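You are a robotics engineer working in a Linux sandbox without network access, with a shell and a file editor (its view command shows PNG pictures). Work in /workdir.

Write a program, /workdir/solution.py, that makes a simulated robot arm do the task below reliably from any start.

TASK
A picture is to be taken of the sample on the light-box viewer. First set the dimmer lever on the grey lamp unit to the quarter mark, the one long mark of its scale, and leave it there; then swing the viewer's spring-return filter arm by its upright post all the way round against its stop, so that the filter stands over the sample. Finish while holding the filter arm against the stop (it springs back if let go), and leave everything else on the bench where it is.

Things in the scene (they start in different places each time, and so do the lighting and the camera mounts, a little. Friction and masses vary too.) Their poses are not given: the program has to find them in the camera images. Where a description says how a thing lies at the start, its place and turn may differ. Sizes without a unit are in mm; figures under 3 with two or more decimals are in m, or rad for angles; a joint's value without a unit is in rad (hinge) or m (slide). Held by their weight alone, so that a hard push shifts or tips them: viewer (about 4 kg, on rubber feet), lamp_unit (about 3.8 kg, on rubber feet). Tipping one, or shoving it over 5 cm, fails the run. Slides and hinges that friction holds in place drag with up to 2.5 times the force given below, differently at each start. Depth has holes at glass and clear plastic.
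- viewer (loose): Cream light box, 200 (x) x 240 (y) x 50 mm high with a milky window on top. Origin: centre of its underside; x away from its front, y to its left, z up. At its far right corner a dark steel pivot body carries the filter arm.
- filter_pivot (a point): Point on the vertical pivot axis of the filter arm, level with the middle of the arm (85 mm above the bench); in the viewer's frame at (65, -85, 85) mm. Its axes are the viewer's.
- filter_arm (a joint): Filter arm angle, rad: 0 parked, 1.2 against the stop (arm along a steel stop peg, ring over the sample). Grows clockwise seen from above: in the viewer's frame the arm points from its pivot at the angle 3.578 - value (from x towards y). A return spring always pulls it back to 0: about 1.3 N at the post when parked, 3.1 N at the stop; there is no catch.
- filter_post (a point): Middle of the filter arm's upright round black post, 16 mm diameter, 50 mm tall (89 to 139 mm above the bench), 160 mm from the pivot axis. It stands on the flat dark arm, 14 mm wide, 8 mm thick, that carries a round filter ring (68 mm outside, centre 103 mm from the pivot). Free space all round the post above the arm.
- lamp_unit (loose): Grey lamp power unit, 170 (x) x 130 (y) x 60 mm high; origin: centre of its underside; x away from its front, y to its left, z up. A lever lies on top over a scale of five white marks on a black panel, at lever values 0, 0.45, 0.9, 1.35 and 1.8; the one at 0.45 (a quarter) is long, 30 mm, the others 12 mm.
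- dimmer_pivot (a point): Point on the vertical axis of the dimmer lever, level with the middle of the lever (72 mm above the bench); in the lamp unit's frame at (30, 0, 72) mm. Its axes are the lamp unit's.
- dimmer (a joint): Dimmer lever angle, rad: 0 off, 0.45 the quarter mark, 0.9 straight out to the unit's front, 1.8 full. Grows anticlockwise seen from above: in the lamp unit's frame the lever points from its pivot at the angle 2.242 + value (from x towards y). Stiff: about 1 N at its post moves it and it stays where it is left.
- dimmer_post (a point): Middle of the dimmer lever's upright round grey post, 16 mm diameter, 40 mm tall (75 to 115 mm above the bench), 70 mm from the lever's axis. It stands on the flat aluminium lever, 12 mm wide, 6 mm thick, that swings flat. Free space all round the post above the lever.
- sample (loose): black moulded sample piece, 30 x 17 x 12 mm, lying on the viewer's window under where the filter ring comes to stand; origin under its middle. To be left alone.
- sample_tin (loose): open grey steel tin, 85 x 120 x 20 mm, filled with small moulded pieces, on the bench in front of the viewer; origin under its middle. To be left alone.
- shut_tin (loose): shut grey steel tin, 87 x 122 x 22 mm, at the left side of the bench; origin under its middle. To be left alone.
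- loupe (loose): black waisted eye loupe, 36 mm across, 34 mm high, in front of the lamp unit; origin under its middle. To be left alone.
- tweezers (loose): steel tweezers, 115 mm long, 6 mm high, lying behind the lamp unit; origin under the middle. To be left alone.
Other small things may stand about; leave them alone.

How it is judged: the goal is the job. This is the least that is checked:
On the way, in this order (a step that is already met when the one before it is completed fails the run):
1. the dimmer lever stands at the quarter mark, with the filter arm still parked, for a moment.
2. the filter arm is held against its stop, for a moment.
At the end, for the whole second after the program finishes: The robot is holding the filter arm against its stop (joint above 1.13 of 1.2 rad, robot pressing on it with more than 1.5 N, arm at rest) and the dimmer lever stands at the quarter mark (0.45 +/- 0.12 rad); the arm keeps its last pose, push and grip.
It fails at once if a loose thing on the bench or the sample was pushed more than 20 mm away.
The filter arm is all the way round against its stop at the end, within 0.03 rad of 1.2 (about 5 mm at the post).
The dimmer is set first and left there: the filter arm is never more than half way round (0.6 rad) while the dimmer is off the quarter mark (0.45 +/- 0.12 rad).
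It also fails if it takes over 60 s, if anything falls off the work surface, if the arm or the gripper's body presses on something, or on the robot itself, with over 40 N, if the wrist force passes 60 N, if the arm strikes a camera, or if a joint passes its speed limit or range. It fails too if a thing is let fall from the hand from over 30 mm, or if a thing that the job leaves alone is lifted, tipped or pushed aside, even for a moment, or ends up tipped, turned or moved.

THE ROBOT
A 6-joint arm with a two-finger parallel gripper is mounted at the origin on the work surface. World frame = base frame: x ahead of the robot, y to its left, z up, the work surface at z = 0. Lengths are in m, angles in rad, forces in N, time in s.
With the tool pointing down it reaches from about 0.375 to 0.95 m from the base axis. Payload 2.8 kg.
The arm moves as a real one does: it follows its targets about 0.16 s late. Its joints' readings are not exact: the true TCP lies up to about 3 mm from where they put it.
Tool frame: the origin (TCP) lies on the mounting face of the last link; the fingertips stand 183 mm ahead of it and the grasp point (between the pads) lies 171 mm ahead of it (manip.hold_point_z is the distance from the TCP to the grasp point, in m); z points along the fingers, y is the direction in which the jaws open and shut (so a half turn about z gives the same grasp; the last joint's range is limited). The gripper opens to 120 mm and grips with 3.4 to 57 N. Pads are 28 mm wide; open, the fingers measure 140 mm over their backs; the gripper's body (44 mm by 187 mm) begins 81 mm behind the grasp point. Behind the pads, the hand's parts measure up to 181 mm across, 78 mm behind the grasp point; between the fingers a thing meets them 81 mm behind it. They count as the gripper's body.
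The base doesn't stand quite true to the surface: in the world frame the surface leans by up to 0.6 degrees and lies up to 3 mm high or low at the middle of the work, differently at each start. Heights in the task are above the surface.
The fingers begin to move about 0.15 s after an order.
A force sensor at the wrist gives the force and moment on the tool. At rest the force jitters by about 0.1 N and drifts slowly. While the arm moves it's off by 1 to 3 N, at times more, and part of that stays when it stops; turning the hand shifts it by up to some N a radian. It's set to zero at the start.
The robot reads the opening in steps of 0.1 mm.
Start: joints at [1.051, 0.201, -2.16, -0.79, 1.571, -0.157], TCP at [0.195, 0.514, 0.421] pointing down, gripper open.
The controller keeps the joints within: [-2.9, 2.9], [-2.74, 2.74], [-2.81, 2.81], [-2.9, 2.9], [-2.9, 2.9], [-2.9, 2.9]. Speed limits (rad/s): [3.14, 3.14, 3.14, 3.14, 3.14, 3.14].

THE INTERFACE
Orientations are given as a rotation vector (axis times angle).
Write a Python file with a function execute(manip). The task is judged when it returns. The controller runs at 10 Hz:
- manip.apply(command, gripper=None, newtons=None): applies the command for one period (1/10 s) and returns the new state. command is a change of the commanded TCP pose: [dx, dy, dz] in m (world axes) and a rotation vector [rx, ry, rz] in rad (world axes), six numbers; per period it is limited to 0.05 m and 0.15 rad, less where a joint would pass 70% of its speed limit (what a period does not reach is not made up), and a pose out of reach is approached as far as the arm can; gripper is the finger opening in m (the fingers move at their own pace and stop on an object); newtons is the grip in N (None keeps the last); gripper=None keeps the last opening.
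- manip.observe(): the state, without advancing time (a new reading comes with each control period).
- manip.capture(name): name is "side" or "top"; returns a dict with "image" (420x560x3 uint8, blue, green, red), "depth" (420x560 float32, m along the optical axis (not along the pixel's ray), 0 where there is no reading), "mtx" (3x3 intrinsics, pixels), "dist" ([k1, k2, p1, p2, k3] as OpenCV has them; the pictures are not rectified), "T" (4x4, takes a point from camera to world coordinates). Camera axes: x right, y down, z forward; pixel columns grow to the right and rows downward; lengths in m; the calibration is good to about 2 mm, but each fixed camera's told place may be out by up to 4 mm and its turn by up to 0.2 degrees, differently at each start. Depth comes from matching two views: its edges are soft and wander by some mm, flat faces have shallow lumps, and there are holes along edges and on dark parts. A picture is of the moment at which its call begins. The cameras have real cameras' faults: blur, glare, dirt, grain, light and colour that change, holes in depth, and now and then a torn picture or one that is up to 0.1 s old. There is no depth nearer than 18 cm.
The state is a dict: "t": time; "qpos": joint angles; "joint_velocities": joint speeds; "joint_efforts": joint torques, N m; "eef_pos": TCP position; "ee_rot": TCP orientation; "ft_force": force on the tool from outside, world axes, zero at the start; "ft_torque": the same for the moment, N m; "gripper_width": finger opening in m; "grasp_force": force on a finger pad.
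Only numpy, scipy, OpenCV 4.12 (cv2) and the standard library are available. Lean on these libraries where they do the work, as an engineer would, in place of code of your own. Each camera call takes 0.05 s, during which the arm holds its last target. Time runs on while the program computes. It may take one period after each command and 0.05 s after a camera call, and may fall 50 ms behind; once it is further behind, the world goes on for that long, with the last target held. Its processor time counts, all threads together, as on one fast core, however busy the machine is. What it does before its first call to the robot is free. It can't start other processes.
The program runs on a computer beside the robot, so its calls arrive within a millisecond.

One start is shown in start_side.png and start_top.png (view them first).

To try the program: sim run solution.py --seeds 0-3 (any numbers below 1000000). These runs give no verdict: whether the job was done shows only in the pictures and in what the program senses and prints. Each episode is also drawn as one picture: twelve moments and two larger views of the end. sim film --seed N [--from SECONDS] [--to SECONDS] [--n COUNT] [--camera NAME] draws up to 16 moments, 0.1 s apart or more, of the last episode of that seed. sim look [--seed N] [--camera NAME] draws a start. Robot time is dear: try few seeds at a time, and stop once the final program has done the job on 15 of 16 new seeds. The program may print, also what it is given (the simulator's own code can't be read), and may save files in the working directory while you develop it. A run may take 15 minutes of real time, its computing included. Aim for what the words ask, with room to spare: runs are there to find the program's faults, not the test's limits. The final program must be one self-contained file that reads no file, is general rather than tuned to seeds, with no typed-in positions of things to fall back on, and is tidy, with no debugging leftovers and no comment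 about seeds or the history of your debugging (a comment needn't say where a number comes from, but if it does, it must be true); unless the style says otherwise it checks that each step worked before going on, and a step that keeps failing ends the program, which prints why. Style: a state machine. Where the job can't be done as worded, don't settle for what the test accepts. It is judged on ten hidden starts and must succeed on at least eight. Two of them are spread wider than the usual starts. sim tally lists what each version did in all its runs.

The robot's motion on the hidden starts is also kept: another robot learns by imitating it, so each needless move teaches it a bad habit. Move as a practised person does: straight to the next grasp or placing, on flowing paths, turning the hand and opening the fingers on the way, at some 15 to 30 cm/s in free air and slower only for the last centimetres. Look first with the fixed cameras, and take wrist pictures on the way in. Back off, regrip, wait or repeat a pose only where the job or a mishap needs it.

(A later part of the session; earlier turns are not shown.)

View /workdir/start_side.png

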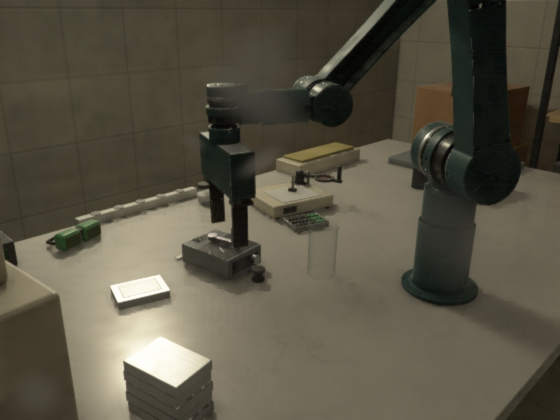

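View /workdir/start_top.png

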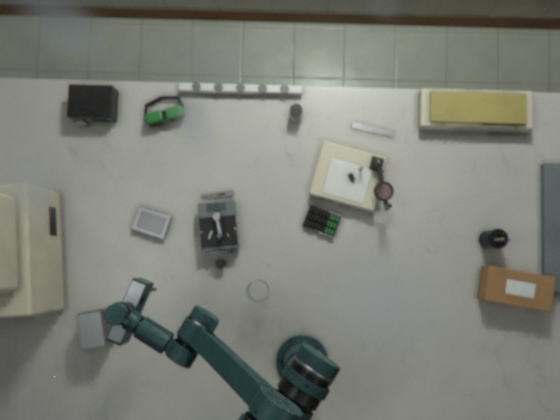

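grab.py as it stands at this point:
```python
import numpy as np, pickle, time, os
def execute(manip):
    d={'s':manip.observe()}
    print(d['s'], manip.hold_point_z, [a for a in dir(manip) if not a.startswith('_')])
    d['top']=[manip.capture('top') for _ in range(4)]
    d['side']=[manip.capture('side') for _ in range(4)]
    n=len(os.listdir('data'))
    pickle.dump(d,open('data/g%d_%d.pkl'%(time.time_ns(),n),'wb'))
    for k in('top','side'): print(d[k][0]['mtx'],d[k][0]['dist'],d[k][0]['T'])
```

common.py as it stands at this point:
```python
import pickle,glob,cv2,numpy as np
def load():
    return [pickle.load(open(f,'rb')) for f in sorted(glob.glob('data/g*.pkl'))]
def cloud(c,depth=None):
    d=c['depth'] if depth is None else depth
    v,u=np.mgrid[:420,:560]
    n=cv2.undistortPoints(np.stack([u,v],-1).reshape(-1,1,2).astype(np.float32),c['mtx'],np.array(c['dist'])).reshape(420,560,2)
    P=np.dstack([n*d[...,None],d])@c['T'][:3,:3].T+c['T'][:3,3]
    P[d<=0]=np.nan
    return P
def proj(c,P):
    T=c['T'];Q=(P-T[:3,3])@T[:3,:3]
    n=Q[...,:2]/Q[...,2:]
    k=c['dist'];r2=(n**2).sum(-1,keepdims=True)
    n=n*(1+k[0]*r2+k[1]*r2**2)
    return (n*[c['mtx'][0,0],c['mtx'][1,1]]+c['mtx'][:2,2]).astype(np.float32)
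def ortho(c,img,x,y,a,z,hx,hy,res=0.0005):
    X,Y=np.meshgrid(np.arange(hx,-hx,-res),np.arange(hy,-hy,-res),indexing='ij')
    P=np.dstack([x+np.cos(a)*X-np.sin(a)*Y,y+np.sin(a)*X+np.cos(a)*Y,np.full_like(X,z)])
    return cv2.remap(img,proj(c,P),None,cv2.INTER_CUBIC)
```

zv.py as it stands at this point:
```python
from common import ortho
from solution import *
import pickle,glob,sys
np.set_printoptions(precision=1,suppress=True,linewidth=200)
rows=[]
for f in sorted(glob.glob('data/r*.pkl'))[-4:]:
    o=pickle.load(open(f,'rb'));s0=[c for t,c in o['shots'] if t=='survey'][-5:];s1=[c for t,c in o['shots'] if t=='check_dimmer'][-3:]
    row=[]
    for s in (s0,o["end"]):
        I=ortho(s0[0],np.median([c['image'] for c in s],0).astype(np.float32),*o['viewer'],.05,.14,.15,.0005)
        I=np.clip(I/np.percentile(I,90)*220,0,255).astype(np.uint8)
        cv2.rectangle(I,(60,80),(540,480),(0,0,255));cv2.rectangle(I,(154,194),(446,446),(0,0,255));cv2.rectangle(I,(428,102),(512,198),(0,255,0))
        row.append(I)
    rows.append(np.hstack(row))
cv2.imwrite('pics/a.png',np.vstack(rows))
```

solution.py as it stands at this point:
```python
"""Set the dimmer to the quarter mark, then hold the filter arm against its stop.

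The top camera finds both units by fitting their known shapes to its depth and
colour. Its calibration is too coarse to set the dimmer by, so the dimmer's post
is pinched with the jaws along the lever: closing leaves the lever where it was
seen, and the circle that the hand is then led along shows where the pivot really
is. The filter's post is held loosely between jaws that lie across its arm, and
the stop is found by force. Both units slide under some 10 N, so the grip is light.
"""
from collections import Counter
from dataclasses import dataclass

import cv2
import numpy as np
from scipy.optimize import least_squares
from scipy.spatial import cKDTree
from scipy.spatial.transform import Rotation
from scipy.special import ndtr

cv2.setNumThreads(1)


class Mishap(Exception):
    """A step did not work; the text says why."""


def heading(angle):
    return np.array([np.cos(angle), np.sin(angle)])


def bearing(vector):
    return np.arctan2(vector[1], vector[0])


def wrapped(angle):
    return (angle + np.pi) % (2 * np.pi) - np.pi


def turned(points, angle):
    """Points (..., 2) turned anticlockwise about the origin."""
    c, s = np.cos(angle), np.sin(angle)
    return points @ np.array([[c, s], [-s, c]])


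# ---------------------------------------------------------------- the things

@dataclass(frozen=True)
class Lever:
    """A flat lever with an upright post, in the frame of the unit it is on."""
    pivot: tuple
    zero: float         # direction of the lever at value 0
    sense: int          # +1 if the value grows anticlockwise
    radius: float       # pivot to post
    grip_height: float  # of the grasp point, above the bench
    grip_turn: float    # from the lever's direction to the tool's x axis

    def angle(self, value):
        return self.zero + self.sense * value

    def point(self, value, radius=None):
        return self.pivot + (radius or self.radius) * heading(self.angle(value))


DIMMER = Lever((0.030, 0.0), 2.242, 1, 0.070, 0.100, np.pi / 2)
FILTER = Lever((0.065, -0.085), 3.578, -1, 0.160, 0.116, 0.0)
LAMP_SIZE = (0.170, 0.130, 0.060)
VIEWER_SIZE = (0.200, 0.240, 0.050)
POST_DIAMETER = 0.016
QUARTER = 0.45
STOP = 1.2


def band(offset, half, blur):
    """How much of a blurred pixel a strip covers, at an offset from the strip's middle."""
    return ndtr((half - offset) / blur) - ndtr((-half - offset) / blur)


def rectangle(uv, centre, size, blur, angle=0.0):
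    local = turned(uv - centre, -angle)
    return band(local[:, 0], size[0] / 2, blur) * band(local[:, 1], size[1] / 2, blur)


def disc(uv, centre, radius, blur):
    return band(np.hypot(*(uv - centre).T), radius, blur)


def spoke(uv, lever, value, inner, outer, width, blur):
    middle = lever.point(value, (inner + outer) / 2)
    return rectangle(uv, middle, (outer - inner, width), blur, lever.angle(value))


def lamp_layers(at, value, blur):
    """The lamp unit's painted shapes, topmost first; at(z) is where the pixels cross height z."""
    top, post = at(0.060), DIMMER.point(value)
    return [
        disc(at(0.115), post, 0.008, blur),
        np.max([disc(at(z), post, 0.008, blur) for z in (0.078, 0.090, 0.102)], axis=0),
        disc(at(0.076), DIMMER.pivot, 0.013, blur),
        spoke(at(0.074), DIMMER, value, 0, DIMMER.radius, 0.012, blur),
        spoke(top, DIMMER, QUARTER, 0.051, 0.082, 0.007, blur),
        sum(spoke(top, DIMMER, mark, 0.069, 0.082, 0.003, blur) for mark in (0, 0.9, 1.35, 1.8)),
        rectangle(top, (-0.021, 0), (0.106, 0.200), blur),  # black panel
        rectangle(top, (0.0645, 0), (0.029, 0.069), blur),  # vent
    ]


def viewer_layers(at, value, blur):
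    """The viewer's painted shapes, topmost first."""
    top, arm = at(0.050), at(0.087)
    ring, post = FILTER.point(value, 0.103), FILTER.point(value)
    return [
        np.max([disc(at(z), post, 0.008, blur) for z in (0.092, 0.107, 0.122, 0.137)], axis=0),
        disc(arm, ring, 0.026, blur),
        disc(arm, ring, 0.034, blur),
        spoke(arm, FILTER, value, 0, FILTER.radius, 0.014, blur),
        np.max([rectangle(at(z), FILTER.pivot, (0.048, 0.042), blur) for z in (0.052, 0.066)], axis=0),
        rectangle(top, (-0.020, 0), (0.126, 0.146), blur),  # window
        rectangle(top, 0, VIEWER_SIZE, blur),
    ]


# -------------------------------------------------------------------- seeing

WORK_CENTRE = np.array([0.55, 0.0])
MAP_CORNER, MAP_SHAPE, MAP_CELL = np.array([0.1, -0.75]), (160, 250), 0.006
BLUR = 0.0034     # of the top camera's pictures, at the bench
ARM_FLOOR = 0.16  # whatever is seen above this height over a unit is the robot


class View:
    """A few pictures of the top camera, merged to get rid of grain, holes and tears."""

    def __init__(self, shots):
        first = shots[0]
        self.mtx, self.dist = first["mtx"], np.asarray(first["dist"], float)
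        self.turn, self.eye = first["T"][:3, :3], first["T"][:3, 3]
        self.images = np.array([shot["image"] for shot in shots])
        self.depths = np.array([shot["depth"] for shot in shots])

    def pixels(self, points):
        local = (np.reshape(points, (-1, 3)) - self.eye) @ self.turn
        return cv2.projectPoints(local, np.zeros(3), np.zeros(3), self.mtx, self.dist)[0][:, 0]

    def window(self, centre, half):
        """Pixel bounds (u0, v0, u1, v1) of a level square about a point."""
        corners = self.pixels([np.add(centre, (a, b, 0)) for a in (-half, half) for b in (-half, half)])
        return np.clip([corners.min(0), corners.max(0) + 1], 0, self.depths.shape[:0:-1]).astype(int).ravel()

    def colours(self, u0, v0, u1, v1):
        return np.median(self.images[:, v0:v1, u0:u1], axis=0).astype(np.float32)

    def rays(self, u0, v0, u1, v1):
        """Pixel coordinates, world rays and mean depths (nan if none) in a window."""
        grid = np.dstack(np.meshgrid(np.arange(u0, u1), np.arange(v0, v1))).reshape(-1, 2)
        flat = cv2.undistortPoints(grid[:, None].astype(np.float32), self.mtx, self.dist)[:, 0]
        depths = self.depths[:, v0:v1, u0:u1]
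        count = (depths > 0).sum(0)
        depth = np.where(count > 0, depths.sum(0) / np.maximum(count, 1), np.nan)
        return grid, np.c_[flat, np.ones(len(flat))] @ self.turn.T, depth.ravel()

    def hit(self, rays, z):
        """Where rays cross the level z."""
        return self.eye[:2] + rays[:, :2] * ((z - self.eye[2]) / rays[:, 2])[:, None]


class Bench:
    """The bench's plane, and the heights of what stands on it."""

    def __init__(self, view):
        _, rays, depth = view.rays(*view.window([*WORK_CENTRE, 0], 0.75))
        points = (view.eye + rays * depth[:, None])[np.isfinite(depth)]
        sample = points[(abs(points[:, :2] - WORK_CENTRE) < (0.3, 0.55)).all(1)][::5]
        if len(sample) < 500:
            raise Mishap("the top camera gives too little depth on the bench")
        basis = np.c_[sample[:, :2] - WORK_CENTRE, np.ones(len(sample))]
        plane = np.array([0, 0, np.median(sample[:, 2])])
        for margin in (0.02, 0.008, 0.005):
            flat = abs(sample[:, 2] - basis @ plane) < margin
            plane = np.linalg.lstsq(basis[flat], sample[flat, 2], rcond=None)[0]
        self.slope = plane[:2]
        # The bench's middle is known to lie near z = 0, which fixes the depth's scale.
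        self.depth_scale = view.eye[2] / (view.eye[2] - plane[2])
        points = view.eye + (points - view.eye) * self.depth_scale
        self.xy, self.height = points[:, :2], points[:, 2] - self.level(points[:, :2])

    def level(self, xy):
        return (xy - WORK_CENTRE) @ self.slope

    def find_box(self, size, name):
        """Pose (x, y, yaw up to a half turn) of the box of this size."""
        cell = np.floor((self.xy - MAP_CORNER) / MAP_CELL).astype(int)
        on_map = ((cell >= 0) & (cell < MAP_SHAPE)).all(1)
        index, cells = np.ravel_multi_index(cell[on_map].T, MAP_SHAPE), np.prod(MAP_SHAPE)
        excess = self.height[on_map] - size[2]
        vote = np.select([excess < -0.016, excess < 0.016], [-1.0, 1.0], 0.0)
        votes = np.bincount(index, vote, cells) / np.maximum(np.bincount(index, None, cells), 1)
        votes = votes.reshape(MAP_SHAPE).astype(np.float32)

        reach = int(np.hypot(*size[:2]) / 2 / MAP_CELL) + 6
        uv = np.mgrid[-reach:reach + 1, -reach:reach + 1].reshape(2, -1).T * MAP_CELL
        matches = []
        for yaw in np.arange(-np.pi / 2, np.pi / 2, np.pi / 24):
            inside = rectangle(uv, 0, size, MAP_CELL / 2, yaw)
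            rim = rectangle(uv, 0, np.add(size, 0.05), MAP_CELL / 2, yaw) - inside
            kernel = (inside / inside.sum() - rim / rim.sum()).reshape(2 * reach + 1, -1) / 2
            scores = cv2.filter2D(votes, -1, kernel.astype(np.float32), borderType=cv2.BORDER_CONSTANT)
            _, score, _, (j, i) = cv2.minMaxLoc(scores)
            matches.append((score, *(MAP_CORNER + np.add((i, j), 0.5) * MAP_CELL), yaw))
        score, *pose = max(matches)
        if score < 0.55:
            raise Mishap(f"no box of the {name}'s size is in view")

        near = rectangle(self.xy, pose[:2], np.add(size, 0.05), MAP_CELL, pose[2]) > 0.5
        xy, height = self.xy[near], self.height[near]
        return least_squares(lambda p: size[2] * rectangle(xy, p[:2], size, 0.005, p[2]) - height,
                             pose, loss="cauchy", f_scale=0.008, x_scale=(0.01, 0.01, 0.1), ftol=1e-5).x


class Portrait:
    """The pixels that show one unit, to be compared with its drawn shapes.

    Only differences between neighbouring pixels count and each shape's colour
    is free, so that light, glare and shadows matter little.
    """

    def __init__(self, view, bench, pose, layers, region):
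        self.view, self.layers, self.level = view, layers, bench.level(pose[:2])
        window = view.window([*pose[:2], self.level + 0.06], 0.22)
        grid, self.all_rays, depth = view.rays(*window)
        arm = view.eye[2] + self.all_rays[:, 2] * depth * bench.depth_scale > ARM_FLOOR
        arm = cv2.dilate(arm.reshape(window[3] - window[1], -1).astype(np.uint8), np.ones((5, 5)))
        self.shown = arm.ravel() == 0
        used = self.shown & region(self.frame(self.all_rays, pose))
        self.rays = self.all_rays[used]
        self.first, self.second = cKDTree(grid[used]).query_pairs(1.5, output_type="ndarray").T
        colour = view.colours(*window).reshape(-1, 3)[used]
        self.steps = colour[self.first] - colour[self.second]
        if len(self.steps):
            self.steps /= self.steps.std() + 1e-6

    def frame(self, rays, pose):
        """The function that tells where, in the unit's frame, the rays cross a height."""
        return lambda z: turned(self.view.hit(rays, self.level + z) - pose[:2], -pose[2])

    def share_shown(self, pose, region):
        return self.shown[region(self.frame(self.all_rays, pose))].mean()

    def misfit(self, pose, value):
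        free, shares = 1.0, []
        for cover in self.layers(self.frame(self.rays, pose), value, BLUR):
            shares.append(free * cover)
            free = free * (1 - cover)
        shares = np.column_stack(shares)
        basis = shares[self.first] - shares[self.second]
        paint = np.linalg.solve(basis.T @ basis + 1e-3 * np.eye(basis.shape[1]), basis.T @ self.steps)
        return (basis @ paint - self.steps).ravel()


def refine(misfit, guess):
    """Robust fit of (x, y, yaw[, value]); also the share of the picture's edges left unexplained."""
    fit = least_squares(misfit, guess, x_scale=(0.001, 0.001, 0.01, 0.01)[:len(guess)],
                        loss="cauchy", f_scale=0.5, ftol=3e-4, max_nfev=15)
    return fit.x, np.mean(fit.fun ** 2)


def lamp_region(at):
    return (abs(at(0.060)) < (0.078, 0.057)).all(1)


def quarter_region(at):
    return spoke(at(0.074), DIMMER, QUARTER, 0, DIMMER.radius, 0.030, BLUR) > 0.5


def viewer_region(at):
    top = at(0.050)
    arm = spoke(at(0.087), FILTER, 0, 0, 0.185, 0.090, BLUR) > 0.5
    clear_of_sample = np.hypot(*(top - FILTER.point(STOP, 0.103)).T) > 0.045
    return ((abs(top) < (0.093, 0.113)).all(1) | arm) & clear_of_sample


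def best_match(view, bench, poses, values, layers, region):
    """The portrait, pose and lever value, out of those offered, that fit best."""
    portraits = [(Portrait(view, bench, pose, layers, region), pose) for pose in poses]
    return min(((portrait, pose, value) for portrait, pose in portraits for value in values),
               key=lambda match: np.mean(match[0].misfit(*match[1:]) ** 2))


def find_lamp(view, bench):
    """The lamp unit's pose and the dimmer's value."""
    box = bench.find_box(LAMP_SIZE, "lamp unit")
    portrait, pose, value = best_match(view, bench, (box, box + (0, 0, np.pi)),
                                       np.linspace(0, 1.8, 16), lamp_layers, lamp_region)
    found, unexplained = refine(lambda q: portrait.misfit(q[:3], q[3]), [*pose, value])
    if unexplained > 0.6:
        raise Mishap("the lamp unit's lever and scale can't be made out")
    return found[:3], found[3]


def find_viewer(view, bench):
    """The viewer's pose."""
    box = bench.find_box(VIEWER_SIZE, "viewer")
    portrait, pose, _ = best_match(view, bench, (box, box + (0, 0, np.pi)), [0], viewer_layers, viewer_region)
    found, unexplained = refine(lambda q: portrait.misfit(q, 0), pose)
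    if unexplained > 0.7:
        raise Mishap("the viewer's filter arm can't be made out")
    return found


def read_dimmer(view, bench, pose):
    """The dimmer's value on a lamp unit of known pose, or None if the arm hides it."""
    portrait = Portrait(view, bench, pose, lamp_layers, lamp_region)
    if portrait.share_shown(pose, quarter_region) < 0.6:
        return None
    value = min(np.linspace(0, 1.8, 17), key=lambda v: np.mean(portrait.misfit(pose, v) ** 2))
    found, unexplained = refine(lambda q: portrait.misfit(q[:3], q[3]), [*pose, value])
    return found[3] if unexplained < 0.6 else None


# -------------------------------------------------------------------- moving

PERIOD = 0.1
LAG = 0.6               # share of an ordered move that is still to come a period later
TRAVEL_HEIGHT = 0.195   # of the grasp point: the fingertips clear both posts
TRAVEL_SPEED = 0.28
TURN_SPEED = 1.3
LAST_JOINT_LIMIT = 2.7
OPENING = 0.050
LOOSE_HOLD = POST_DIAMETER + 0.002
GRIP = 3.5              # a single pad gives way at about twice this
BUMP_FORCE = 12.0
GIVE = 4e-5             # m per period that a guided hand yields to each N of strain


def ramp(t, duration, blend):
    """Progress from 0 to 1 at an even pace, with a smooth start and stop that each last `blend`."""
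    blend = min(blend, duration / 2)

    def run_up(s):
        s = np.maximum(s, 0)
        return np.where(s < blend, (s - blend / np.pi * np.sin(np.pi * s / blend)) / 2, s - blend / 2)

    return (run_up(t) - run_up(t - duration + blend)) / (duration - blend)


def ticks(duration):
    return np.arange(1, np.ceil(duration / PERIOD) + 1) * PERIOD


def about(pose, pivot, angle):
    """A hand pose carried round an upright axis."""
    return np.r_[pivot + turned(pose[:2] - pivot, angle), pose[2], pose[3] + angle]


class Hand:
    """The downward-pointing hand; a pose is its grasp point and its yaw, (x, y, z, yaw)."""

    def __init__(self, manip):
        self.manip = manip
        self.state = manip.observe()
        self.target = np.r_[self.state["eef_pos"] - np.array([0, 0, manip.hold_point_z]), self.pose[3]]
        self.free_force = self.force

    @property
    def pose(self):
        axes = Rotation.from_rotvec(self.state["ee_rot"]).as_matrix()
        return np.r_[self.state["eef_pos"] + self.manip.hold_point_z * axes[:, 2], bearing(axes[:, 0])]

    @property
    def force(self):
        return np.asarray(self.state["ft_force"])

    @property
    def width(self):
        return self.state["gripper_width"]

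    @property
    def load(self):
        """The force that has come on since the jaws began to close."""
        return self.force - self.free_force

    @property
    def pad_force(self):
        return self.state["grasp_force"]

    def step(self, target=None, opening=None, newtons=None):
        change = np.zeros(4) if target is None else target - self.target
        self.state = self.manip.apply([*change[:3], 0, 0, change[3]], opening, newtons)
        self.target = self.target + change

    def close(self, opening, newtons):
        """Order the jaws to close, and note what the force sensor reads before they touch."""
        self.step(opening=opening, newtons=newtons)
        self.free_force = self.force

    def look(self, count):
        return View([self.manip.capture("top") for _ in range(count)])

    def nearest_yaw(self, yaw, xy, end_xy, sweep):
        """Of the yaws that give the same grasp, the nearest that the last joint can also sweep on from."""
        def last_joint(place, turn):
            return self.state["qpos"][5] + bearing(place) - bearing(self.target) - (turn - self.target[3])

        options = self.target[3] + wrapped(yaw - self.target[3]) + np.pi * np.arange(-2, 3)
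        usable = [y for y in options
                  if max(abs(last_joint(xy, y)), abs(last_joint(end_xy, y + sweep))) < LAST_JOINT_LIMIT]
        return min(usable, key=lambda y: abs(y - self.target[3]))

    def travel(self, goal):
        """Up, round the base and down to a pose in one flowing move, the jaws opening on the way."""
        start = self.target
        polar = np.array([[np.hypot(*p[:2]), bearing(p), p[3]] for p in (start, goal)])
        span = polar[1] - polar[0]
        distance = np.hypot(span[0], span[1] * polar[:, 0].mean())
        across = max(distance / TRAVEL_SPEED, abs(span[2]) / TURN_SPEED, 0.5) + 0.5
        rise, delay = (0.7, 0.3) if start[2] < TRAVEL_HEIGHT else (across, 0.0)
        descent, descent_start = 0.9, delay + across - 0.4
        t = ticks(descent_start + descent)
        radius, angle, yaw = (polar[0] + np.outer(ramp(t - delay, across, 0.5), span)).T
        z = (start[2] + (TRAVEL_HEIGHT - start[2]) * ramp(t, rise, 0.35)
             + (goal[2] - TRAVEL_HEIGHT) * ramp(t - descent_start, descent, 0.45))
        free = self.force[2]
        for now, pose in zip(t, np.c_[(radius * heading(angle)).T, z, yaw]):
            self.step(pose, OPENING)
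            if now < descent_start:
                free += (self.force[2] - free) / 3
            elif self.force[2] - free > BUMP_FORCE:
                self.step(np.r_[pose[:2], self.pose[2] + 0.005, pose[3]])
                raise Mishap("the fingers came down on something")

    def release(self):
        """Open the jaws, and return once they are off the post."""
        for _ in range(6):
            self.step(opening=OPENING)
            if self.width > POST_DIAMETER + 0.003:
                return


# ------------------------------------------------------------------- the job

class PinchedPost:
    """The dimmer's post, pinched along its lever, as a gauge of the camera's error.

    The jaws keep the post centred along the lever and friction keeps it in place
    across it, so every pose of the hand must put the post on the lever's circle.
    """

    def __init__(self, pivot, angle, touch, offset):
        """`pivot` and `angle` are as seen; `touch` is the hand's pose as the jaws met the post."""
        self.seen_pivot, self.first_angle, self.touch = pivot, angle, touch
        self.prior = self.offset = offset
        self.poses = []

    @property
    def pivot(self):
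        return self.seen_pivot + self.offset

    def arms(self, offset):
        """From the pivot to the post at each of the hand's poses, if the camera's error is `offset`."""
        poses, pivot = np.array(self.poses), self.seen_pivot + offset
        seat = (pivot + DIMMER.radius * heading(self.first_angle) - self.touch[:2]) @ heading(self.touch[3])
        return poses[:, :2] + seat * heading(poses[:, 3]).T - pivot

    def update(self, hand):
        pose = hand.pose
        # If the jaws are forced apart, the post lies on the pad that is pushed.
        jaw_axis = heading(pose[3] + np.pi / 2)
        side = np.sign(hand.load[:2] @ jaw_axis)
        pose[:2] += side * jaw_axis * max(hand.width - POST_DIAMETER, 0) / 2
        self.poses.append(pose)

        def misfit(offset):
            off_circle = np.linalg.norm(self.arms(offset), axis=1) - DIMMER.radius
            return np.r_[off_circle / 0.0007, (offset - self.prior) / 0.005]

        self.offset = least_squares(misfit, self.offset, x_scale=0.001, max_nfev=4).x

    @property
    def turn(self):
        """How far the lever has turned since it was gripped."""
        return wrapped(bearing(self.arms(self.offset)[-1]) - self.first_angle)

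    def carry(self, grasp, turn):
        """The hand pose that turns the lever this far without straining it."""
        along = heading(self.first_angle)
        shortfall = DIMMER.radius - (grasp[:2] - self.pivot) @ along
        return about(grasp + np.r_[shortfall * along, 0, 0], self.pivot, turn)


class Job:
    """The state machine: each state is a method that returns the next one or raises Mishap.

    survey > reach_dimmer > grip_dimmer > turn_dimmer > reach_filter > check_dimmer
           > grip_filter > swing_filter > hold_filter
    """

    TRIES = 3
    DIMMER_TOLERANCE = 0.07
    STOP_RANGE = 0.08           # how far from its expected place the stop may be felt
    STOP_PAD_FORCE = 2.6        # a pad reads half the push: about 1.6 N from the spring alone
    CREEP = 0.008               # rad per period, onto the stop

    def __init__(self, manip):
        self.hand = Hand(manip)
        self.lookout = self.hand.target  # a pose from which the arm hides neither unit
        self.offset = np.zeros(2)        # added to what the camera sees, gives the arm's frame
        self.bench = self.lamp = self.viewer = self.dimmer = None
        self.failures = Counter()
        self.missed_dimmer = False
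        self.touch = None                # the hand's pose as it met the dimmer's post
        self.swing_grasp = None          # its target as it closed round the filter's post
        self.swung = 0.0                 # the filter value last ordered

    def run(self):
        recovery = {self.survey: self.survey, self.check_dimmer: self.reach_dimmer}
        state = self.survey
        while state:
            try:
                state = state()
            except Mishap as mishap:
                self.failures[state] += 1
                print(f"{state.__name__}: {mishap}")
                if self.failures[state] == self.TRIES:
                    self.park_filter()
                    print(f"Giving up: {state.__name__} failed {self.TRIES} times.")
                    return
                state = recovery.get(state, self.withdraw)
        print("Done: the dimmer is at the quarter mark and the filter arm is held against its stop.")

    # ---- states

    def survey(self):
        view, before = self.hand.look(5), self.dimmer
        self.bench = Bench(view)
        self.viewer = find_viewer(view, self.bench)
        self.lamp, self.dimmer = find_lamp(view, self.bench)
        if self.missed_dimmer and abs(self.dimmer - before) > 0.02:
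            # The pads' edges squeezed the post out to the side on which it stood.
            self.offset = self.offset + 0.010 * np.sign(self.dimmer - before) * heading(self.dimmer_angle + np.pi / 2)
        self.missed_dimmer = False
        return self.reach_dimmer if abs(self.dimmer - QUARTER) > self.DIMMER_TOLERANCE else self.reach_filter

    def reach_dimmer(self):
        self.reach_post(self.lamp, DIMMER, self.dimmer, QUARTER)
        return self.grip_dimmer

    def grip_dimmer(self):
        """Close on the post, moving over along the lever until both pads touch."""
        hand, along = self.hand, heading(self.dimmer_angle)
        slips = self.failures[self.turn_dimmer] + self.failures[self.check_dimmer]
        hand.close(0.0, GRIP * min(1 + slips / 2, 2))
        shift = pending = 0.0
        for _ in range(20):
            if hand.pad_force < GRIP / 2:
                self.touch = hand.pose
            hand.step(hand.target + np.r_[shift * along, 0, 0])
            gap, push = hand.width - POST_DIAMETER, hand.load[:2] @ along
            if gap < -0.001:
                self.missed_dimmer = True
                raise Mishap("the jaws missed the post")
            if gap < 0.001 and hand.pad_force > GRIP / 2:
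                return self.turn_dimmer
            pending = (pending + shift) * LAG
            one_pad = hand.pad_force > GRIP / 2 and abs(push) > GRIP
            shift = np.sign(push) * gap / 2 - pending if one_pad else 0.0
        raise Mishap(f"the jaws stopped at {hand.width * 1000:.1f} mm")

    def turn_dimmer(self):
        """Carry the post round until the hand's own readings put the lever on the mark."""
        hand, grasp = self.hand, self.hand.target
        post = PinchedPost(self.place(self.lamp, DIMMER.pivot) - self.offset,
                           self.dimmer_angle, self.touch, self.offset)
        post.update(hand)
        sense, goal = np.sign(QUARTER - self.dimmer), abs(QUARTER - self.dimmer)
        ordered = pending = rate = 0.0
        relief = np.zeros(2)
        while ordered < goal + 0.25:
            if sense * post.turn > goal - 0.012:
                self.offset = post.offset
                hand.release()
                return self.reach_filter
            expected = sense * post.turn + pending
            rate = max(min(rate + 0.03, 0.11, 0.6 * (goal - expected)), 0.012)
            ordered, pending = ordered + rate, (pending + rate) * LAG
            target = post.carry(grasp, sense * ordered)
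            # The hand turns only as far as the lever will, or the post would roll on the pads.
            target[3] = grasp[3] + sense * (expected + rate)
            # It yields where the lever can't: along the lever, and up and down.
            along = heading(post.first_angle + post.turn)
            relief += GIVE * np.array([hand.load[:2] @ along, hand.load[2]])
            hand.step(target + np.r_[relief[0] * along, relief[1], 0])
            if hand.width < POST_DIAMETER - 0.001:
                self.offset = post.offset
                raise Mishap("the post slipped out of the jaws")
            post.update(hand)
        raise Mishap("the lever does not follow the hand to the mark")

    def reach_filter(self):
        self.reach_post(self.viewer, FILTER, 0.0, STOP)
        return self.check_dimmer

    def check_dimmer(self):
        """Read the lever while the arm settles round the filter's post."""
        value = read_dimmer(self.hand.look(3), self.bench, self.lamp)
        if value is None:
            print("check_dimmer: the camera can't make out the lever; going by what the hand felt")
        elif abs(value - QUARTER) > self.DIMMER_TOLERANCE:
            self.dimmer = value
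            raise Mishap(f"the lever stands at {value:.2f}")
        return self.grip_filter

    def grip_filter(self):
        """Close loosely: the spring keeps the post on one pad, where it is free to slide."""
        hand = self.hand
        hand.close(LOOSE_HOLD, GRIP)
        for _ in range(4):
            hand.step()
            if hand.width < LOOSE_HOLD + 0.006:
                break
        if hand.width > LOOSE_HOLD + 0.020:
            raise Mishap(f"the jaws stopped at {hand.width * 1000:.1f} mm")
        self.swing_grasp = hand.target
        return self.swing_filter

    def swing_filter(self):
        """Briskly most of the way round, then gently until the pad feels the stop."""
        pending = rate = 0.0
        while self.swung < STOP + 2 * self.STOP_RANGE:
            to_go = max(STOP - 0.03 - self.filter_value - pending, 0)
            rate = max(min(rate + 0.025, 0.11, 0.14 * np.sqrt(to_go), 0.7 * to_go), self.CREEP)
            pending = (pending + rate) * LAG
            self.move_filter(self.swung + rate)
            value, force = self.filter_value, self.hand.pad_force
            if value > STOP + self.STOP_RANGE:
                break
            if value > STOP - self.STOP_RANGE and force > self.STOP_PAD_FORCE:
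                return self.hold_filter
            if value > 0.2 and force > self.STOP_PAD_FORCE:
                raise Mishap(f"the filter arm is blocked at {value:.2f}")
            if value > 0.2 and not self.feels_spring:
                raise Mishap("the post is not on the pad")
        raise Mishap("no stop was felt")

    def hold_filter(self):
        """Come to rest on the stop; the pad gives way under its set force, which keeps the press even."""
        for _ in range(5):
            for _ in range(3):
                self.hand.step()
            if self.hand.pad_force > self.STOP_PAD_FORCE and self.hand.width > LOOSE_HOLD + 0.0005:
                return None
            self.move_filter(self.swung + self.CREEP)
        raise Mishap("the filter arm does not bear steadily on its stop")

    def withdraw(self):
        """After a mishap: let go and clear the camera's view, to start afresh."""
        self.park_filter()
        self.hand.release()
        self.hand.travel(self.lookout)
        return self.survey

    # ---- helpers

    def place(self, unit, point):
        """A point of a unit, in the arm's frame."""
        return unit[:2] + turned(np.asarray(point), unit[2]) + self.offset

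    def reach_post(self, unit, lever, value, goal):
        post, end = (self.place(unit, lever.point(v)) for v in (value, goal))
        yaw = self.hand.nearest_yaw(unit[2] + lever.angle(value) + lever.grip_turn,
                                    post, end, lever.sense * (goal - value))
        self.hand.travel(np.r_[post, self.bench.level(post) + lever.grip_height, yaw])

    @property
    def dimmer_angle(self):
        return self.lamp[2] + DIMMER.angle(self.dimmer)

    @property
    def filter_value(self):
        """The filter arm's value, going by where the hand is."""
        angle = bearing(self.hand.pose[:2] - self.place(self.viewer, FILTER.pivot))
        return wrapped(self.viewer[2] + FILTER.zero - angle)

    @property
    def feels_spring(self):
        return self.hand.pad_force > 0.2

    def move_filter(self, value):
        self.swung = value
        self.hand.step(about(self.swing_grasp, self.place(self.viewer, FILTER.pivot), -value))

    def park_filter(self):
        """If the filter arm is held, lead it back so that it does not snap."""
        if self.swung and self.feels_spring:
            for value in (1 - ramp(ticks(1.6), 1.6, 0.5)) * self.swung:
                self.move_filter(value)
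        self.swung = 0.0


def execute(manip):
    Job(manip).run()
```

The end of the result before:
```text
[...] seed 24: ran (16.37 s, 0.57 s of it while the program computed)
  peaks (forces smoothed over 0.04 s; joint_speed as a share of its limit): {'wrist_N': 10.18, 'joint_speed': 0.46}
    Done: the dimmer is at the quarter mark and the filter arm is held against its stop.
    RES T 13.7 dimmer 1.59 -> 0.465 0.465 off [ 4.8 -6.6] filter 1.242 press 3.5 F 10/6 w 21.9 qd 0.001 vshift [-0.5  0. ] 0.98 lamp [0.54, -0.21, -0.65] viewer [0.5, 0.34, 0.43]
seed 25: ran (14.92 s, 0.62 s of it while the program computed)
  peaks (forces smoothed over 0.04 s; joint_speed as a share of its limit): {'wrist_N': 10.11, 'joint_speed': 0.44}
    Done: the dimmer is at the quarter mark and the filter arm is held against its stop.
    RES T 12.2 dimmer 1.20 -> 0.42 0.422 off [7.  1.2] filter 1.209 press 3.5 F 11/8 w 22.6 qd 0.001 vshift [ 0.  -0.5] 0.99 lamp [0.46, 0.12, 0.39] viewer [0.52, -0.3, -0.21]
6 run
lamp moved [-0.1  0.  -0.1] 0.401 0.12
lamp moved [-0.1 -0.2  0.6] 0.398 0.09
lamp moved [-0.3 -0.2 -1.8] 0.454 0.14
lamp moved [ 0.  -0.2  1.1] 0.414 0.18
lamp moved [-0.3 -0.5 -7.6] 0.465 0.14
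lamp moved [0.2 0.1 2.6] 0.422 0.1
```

```bash
cd /workdir; cat > rp.py <<'E'
from solution import *
import pickle,glob,sys
np.set_printoptions(precision=3,suppress=True,linewidth=220)
class M:
    hold_point_z=.1712
    def observe(s): return s.s
for f in sorted(glob.glob('data/r*.pkl'))[-int(sys.argv[1]):]:
    o=pickle.load(open(f,'rb'));b=Bench(View([c for t,c in o['shots'] if t=='survey'][-5:]))
    fin=read_dimmer(View(o['end']),b,o['lamp']);L=o['lamp']
    G=[s for t,c,g,s in o['log'] if t=='grip_dimmer'];T=[s for t,c,g,s in o['log'] if t=='turn_dimmer']
    m=M();m.s=G[0];h=Hand(m)
    for s in G[:-1]:
        h.state=s
        if h.pad_force<GRIP/2: touch=h.pose
    p=PinchedPost(L[:2]+turned(np.array(DIMMER.pivot),L[2]),L[2]+DIMMER.angle(o['dimmer']),touch,np.zeros(2))
    E=[];Y=[];F=[];Z=[]
    for s in [G[-1]]+T[:-1]:
        h.state=s;p.update(h);E.append(o['dimmer']+p.turn);Y.append(o['dimmer']+wrapped(h.pose[3]-touch[3]));a=heading(p.first_angle+p.turn);F.append(h.load[:2]@a);Z.append(h.pose[2])
    h.state=T[-1];p.poses.append(h.pose)
    res=(np.linalg.norm(p.arms(p.offset),axis=1)-.07)*1000
    print('%.2f seen %.3f est'%(o['dimmer'],fin),np.array(E[-4:]),'rel %.3f'%(o['dimmer']+p.turn),'first %.3f'%(E[0]-o['dimmer']),'yaw %.3f'%Y[-1],'F0 %.1f F1 %.1f'%(np.mean(F[:4]),np.mean(F[-4:])),'n',len(G),len(T),'res',np.round(res[::3],1))
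E
python3 rp.py 10
```

```text
1.41 seen 0.435 est [0.512 0.469 0.448 0.431] rel 0.399 first -0.002 yaw 0.407 F0 0.4 F1 2.4 n 4 16 res [ 0.1  0.  -0.2  0.1  0.  -0. ]
1.50 seen 0.397 est [0.499 0.466 0.446 0.424] rel 0.396 first 0.002 yaw 0.405 F0 4.0 F1 1.0 n 5 17 res [-0.1  0.1 -0.1 -0.1 -0.   0. ]
1.70 seen 0.465 est [0.484 0.456 0.439 0.413] rel 0.383 first 0.013 yaw 0.402 F0 3.3 F1 0.1 n 4 19 res [-0.1  0.   0.1 -0.1  0.1 -0.1 -0.1]
1.46 seen 0.461 est [0.491 0.462 0.442 0.424] rel 0.399 first 0.016 yaw 0.405 F0 0.2 F1 1.6 n 7 17 res [ 0.2 -0.1 -0.1 -0.   0.   0. ]
1.51 seen 0.401 est [0.505 0.472 0.453 0.43 ] rel 0.401 first 0.026 yaw 0.416 F0 -2.5 F1 3.0 n 6 17 res [-0.   0.3 -0.1 -0.1 -0.1  0. ]
1.37 seen 0.398 est [0.492 0.462 0.444 0.424] rel 0.399 first -0.000 yaw 0.407 F0 6.8 F1 0.6 n 4 16 res [-0.1 -0.   0.   0.  -0.   0. ]
1.33 seen 0.454 est [0.511 0.477 0.458 0.441] rel 0.416 first -0.002 yaw 0.415 F0 -0.4 F1 -4.5 n 4 15 res [-0.   0.  -0.  -0.   0.   0.5]
1.42 seen 0.414 est [0.521 0.478 0.454 0.432] rel 0.398 first -0.014 yaw 0.415 F0 -6.9 F1 2.0 n 5 16 res [ 0.  -0.  -0.  -0.1 -0.1  0.1]
1.59 seen 0.465 est [0.494 0.47  0.456 0.433] rel 0.404 first -0.012 yaw 0.413 F0 -6.7 F1 2.0 n 11 18 res [ 0.2  0.  -0.2  0.  -0.   0.   0.3]
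1.20 seen 0.422 est [0.502 0.47  0.452 0.432] rel 0.402 first 0.001 yaw 0.411 F0 -5.2 F1 -4.5 n 9 14 res [ 0.1 -0.  -0.2  0.   0. ]
```

```bash
cd /workdir; python3 - <<'E'
s=open('solution.py').read()
def rep(a,b):
    global s
    assert s.count(a)==1,a
    s=s.replace(a,b)
rep("abs(QUARTER - self.dimmer)\n        ordered","abs(QUARTER - self.dimmer) - self.RUN_ON\n        ordered")
rep("    DIMMER_TOLERANCE = 0.07\n    STOP_RANGE = 0.08  ","    DIMMER_TOLERANCE = 0.075\n    RUN_ON = 0.022              # the lever goes this much further while the jaws let go\n    STOP_RANGE = 0.09  ")
rep("if gap < 0.001 and","if gap < 0.003 and")
rep("""moving over along the lever until both pads touch.""","""moving over along the lever until it is central between the pads.""")
open('solution.py','w').write(s)
s=open('grab.py').read()
s='''import pickle,time
def execute(manip):
    pickle.dump({'s':manip.observe(),'top':[manip.capture('top') for _ in range(5)]},open('data/h%d.pkl'%time.time_ns(),'wb'))
'''
open('grab.py','w').write(s)
E
sim run grab.py --seeds 100-123 | tail -1
cat > t5.py <<'E'
import solution as S
from solution import *
from common import ortho
import pickle,glob
U=[];r0=S.refine
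def rf(*a):
    x,u=r0(*a);U.append(u);return x,u
S.refine=rf
ims=[]
for f in sorted(glob.glob('data/h*.pkl'))+sorted(glob.glob('data/g*.pkl')):
    d=pickle.load(open(f,'rb'));v=View(d['top']);b=Bench(v);U.clear()
    L,val=find_lamp(v,b);V=find_viewer(v,b)
    dl=L-b.find_box(LAMP_SIZE,'');dv=V-b.find_box(VIEWER_SIZE,'')
    rmin=min(np.hypot(*(V[:2]+turned(FILTER.point(x),V[2]))) for x in np.linspace(0,1.2,7))
    # best rival for the lamp once the lamp is blanked out
    b.height=np.where(rectangle(b.xy,L[:2],np.add(LAMP_SIZE,.03),.001,L[2])>.5,0,b.height)
    try: rv=b.find_box(LAMP_SIZE,'').round(2)
    except Mishap: rv=None
    print(L.round(2),round(val,2),V.round(2),np.round(U,2),(dl*1000).round(),(dv*1000).round(),round(rmin,3),rv)
    I=ortho(d['top'][0],np.median(v.images,0).astype(np.float32),*L,.074,.1,.08,.0008);I=np.clip(I/np.percentile(I,90)*220,0,255).astype(np.uint8)
    p=DIMMER.point(val,.09);cv2.line(I,(100,int(.07/.0008)),(int((.08-p[1])/.0008),int((.1-p[0])/.0008)),(0,0,255));ims.append(I)
cv2.imwrite('pics/a.png',np.vstack([np.hstack(ims[i:i+9]) for i in range(0,36,9)]))
E
python3 t5.py
```

View /workdir/pics/a.png

```text
24 run
[ 0.58 -0.13 -0.29] 1.17 [ 0.58  0.34 -0.21] [0.09 0.32] [-1.  2. 12.] [-2. -0.  2.] 0.515 [ 0.91 -0.49 -1.53]
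[0.56 0.27 0.37] 1.14 [ 0.52 -0.21 -0.75] [0.11 0.26] [ -3.  -2. -12.] [-1.  2. 14.] 0.44 [ 0.91 -0.5  -1.56]
[ 0.51 -0.25 -0.09] 1.33 [0.55 0.1  0.34] [0.06 0.27] [ -1.  -2. -21.] [-4. -0. -7.] 0.485 [ 0.92 -0.48 -1.55]
[0.61 0.33 0.02] 1.2 [ 0.6  -0.04 -0.08] [0.09 0.32] [1. 0. 6.] [-3.  2.  9.] 0.508 [ 0.92 -0.48 -1.58]
[ 0.61  0.27 -0.38] 1.63 [ 0.63 -0.06  0.06] [0.09 0.27] [-1. -0. -2.] [-1.  3. 10.] 0.553 [ 0.91 -0.49 -1.57]
[0.52 0.17 0.13] 1.22 [ 0.52 -0.17  0.12] [0.07 0.25] [ 1.  0. 35.] [-3.  4. -3.] 0.485 [ 0.91 -0.48 -1.54]
[ 0.64 -0.18 -0.33] 1.03 [ 0.62  0.24 -0.17] [0.11 0.34] [-3.  1. -6.] [-1. -1. -7.] 0.529 [ 0.63  0.28 -0.03]
[0.54 0.24 0.4 ] 1.62 [ 0.56 -0.18  0.04] [0.1  0.21] [-1. -3.  5.] [0. 2. 4.] 0.52 [ 0.91 -0.5  -1.57]
[ 0.48  0.17 -0.06] 1.47 [ 0.59 -0.21 -0.33] [0.09 0.28] [-2. -0.  8.] [-2.  2. -1.] 0.536 [ 0.91 -0.49 -1.55]
[ 0.67 -0.04  0.34] 1.75 [0.49 0.27 0.27] [0.09 0.27] [-2.  1.  5.] [-2.  1. -6.] 0.452 [ 0.91 -0.5  -1.55]
[ 0.64  0.14 -0.04] 1.14 [ 0.5  -0.14  0.38] [0.1  0.21] [ 0.  0. 19.] [-3.  2. 34.] 0.468 [ 0.91 -0.49 -1.61]
[ 0.55 -0.16  0.44] 1.34 [0.48 0.41 0.3 ] [0.07 0.29] [-1.  1.  2.] [ -2.   1. -11.] 0.507 [ 0.9  -0.48 -1.56]
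[ 0.59  0.25 -0.24] 1.55 [ 0.58 -0.06 -0.35] [0.12 0.3 ] [-1. -1.  9.] [ -2.   1. -14.] 0.474 [ 0.92 -0.48 -1.55]
[ 0.62 -0.23 -0.1 ] 1.06 [ 0.57  0.17 -0.3 ] [0.17 0.35] [-2.  2. 38.] [ -3.   1. -10.] 0.446 [ 0.91 -0.49 -1.56]
[ 0.54  0.25 -0.23] 1.54 [ 0.46 -0.12 -0.15] [0.1  0.21] [-1. -2. 57.] [-0.  1. -2.] 0.401 [ 0.92 -0.48 -1.57]
[ 0.57 -0.12  0.24] 1.32 [0.45 0.21 0.64] [0.15 0.39] [0. 1. 1.] [ -2.   2. -13.] 0.423 [ 0.91 -0.49 -1.57]
[0.54 0.33 0.21] 1.38 [ 0.51 -0.02  0.35] [0.08 0.31] [ -2.   0. -32.] [-2.  1.  1.] 0.449 [ 0.91 -0.48 -1.61]
[ 0.56  0.27 -0.18] 1.45 [ 0.61 -0.17  0.28] [0.16 0.37] [  0.  -5. -31.] [-2.  1.  6.] 0.579 [ 0.91 -0.48 -1.59]
[0.67 0.   0.28] 1.65 [ 0.57  0.3  -0.39] [0.11 0.28] [-0.  0. 42.] [-2. -1. 10.] 0.475 [ 0.91 -0.49 -1.54]
[ 0.53  0.21 -0.53] 1.76 [ 0.55 -0.22 -0.24] [0.09 0.19] [-2. -1.  5.] [ -0.   2. -11.] 0.511 [ 0.91 -0.49 -1.54]
[ 0.63  0.23 -0.28] 1.49 [ 0.61 -0.27 -0.07] [0.11 0.27] [-2. -0. 21.] [ -4.   2. -21.] 0.597 [ 0.91 -0.49 -1.53]
[ 0.53  0.24 -0.1 ] 1.03 [ 0.57 -0.14 -0.19] [0.1  0.29] [ 1. -2. -9.] [-0.  5. 12.] 0.501 [ 0.91 -0.49 -1.54]
[ 0.57  0.15 -0.2 ] 1.7 [ 0.6  -0.19 -0.11] [0.08 0.29] [  2.   2. -10.] [-3.  3.  4.] 0.56 [ 0.9  -0.5  -1.55]
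[ 0.51 -0.33 -0.38] 1.67 [ 0.57  0.18 -0.55] [0.17 0.4 ] [ 2. -3. 52.] [-3. -1.  1.] 0.431 [ 0.92 -0.49 -1.6 ]
[0.53 0.38 0.55] 1.7 [ 0.55 -0.11 -0.56] [0.16 0.27] [ -1.  -1. -16.] [-2.  2. -6.] 0.439 [ 0.91 -0.49 -1.55]
[ 0.6  -0.16 -0.54] 1.01 [ 0.66  0.15 -0.17] [0.08 0.28] [-0.  1. -2.] [ -2.  -1. -10.] 0.552 [ 0.91 -0.48 -1.54]
[ 0.5   0.32 -0.15] 1.5 [ 0.58 -0.27 -0.71] [0.12 0.3 ] [3. 0. 3.] [-1.  4. -1.] 0.527 [ 0.91 -0.49 -1.59]
[ 0.56 -0.28 -0.18] 1.06 [0.47 0.33 0.19] [0.13 0.35] [ -1.   5. -11.] [ -1.   2. -19.] 0.446 [ 0.91 -0.49 -1.57]
[0.58 0.21 0.14] 1.41 [ 0.65 -0.08 -0.35] [0.1  0.21] [ -3.  -3. -22.] [  2.   4. -11.] 0.548 [ 0.91 -0.49 -1.62]
[ 0.62 -0.19 -0.26] 1.73 [ 0.53  0.35 -0.04] [0.14 0.32] [ 0. -0. 34.] [-0. -2.  3.] 0.489 [ 0.91 -0.49 -1.58]
[0.53 0.31 0.28] 1.1 [ 0.55 -0.11 -0.05] [0.15 0.22] [ 1.  1. 19.] [-1. -2.  2.] 0.481 [ 0.92 -0.49 -1.55]
[ 0.51 -0.14 -0.03] 1.35 [ 0.49  0.3  -0.09] [0.08 0.35] [-1.  1.  7.] [-2. -2. -9.] 0.424 [ 0.91 -0.49 -1.57]
[ 0.62  0.18 -0.19] 1.36 [ 0.58 -0.08  0.4 ] [0.08 0.22] [ 0. -2. 19.] [-3.  3. 10.] 0.53 [ 0.91 -0.49 -1.57]
[ 0.57 -0.13 -0.03] 1.3 [0.5  0.23 0.38] [0.18 0.32] [-5.  2. 11.] [ -1.   0. -16.] 0.462 [ 0.91 -0.49 -1.56]
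[0.62 0.19 0.26] 1.7 [ 0.55 -0.25 -0.18] [0.15 0.27] [-2.  0. 35.] [-1.  2. 27.] 0.531 [ 0.91 -0.48 -1.58]
[ 0.56  0.34 -0.51] 1.46 [ 0.45 -0.23 -0.16] [0.1  0.21] [-2. -1. 25.] [-1.  5. 25.] 0.439 [ 0.9  -0.49 -1.65]
```

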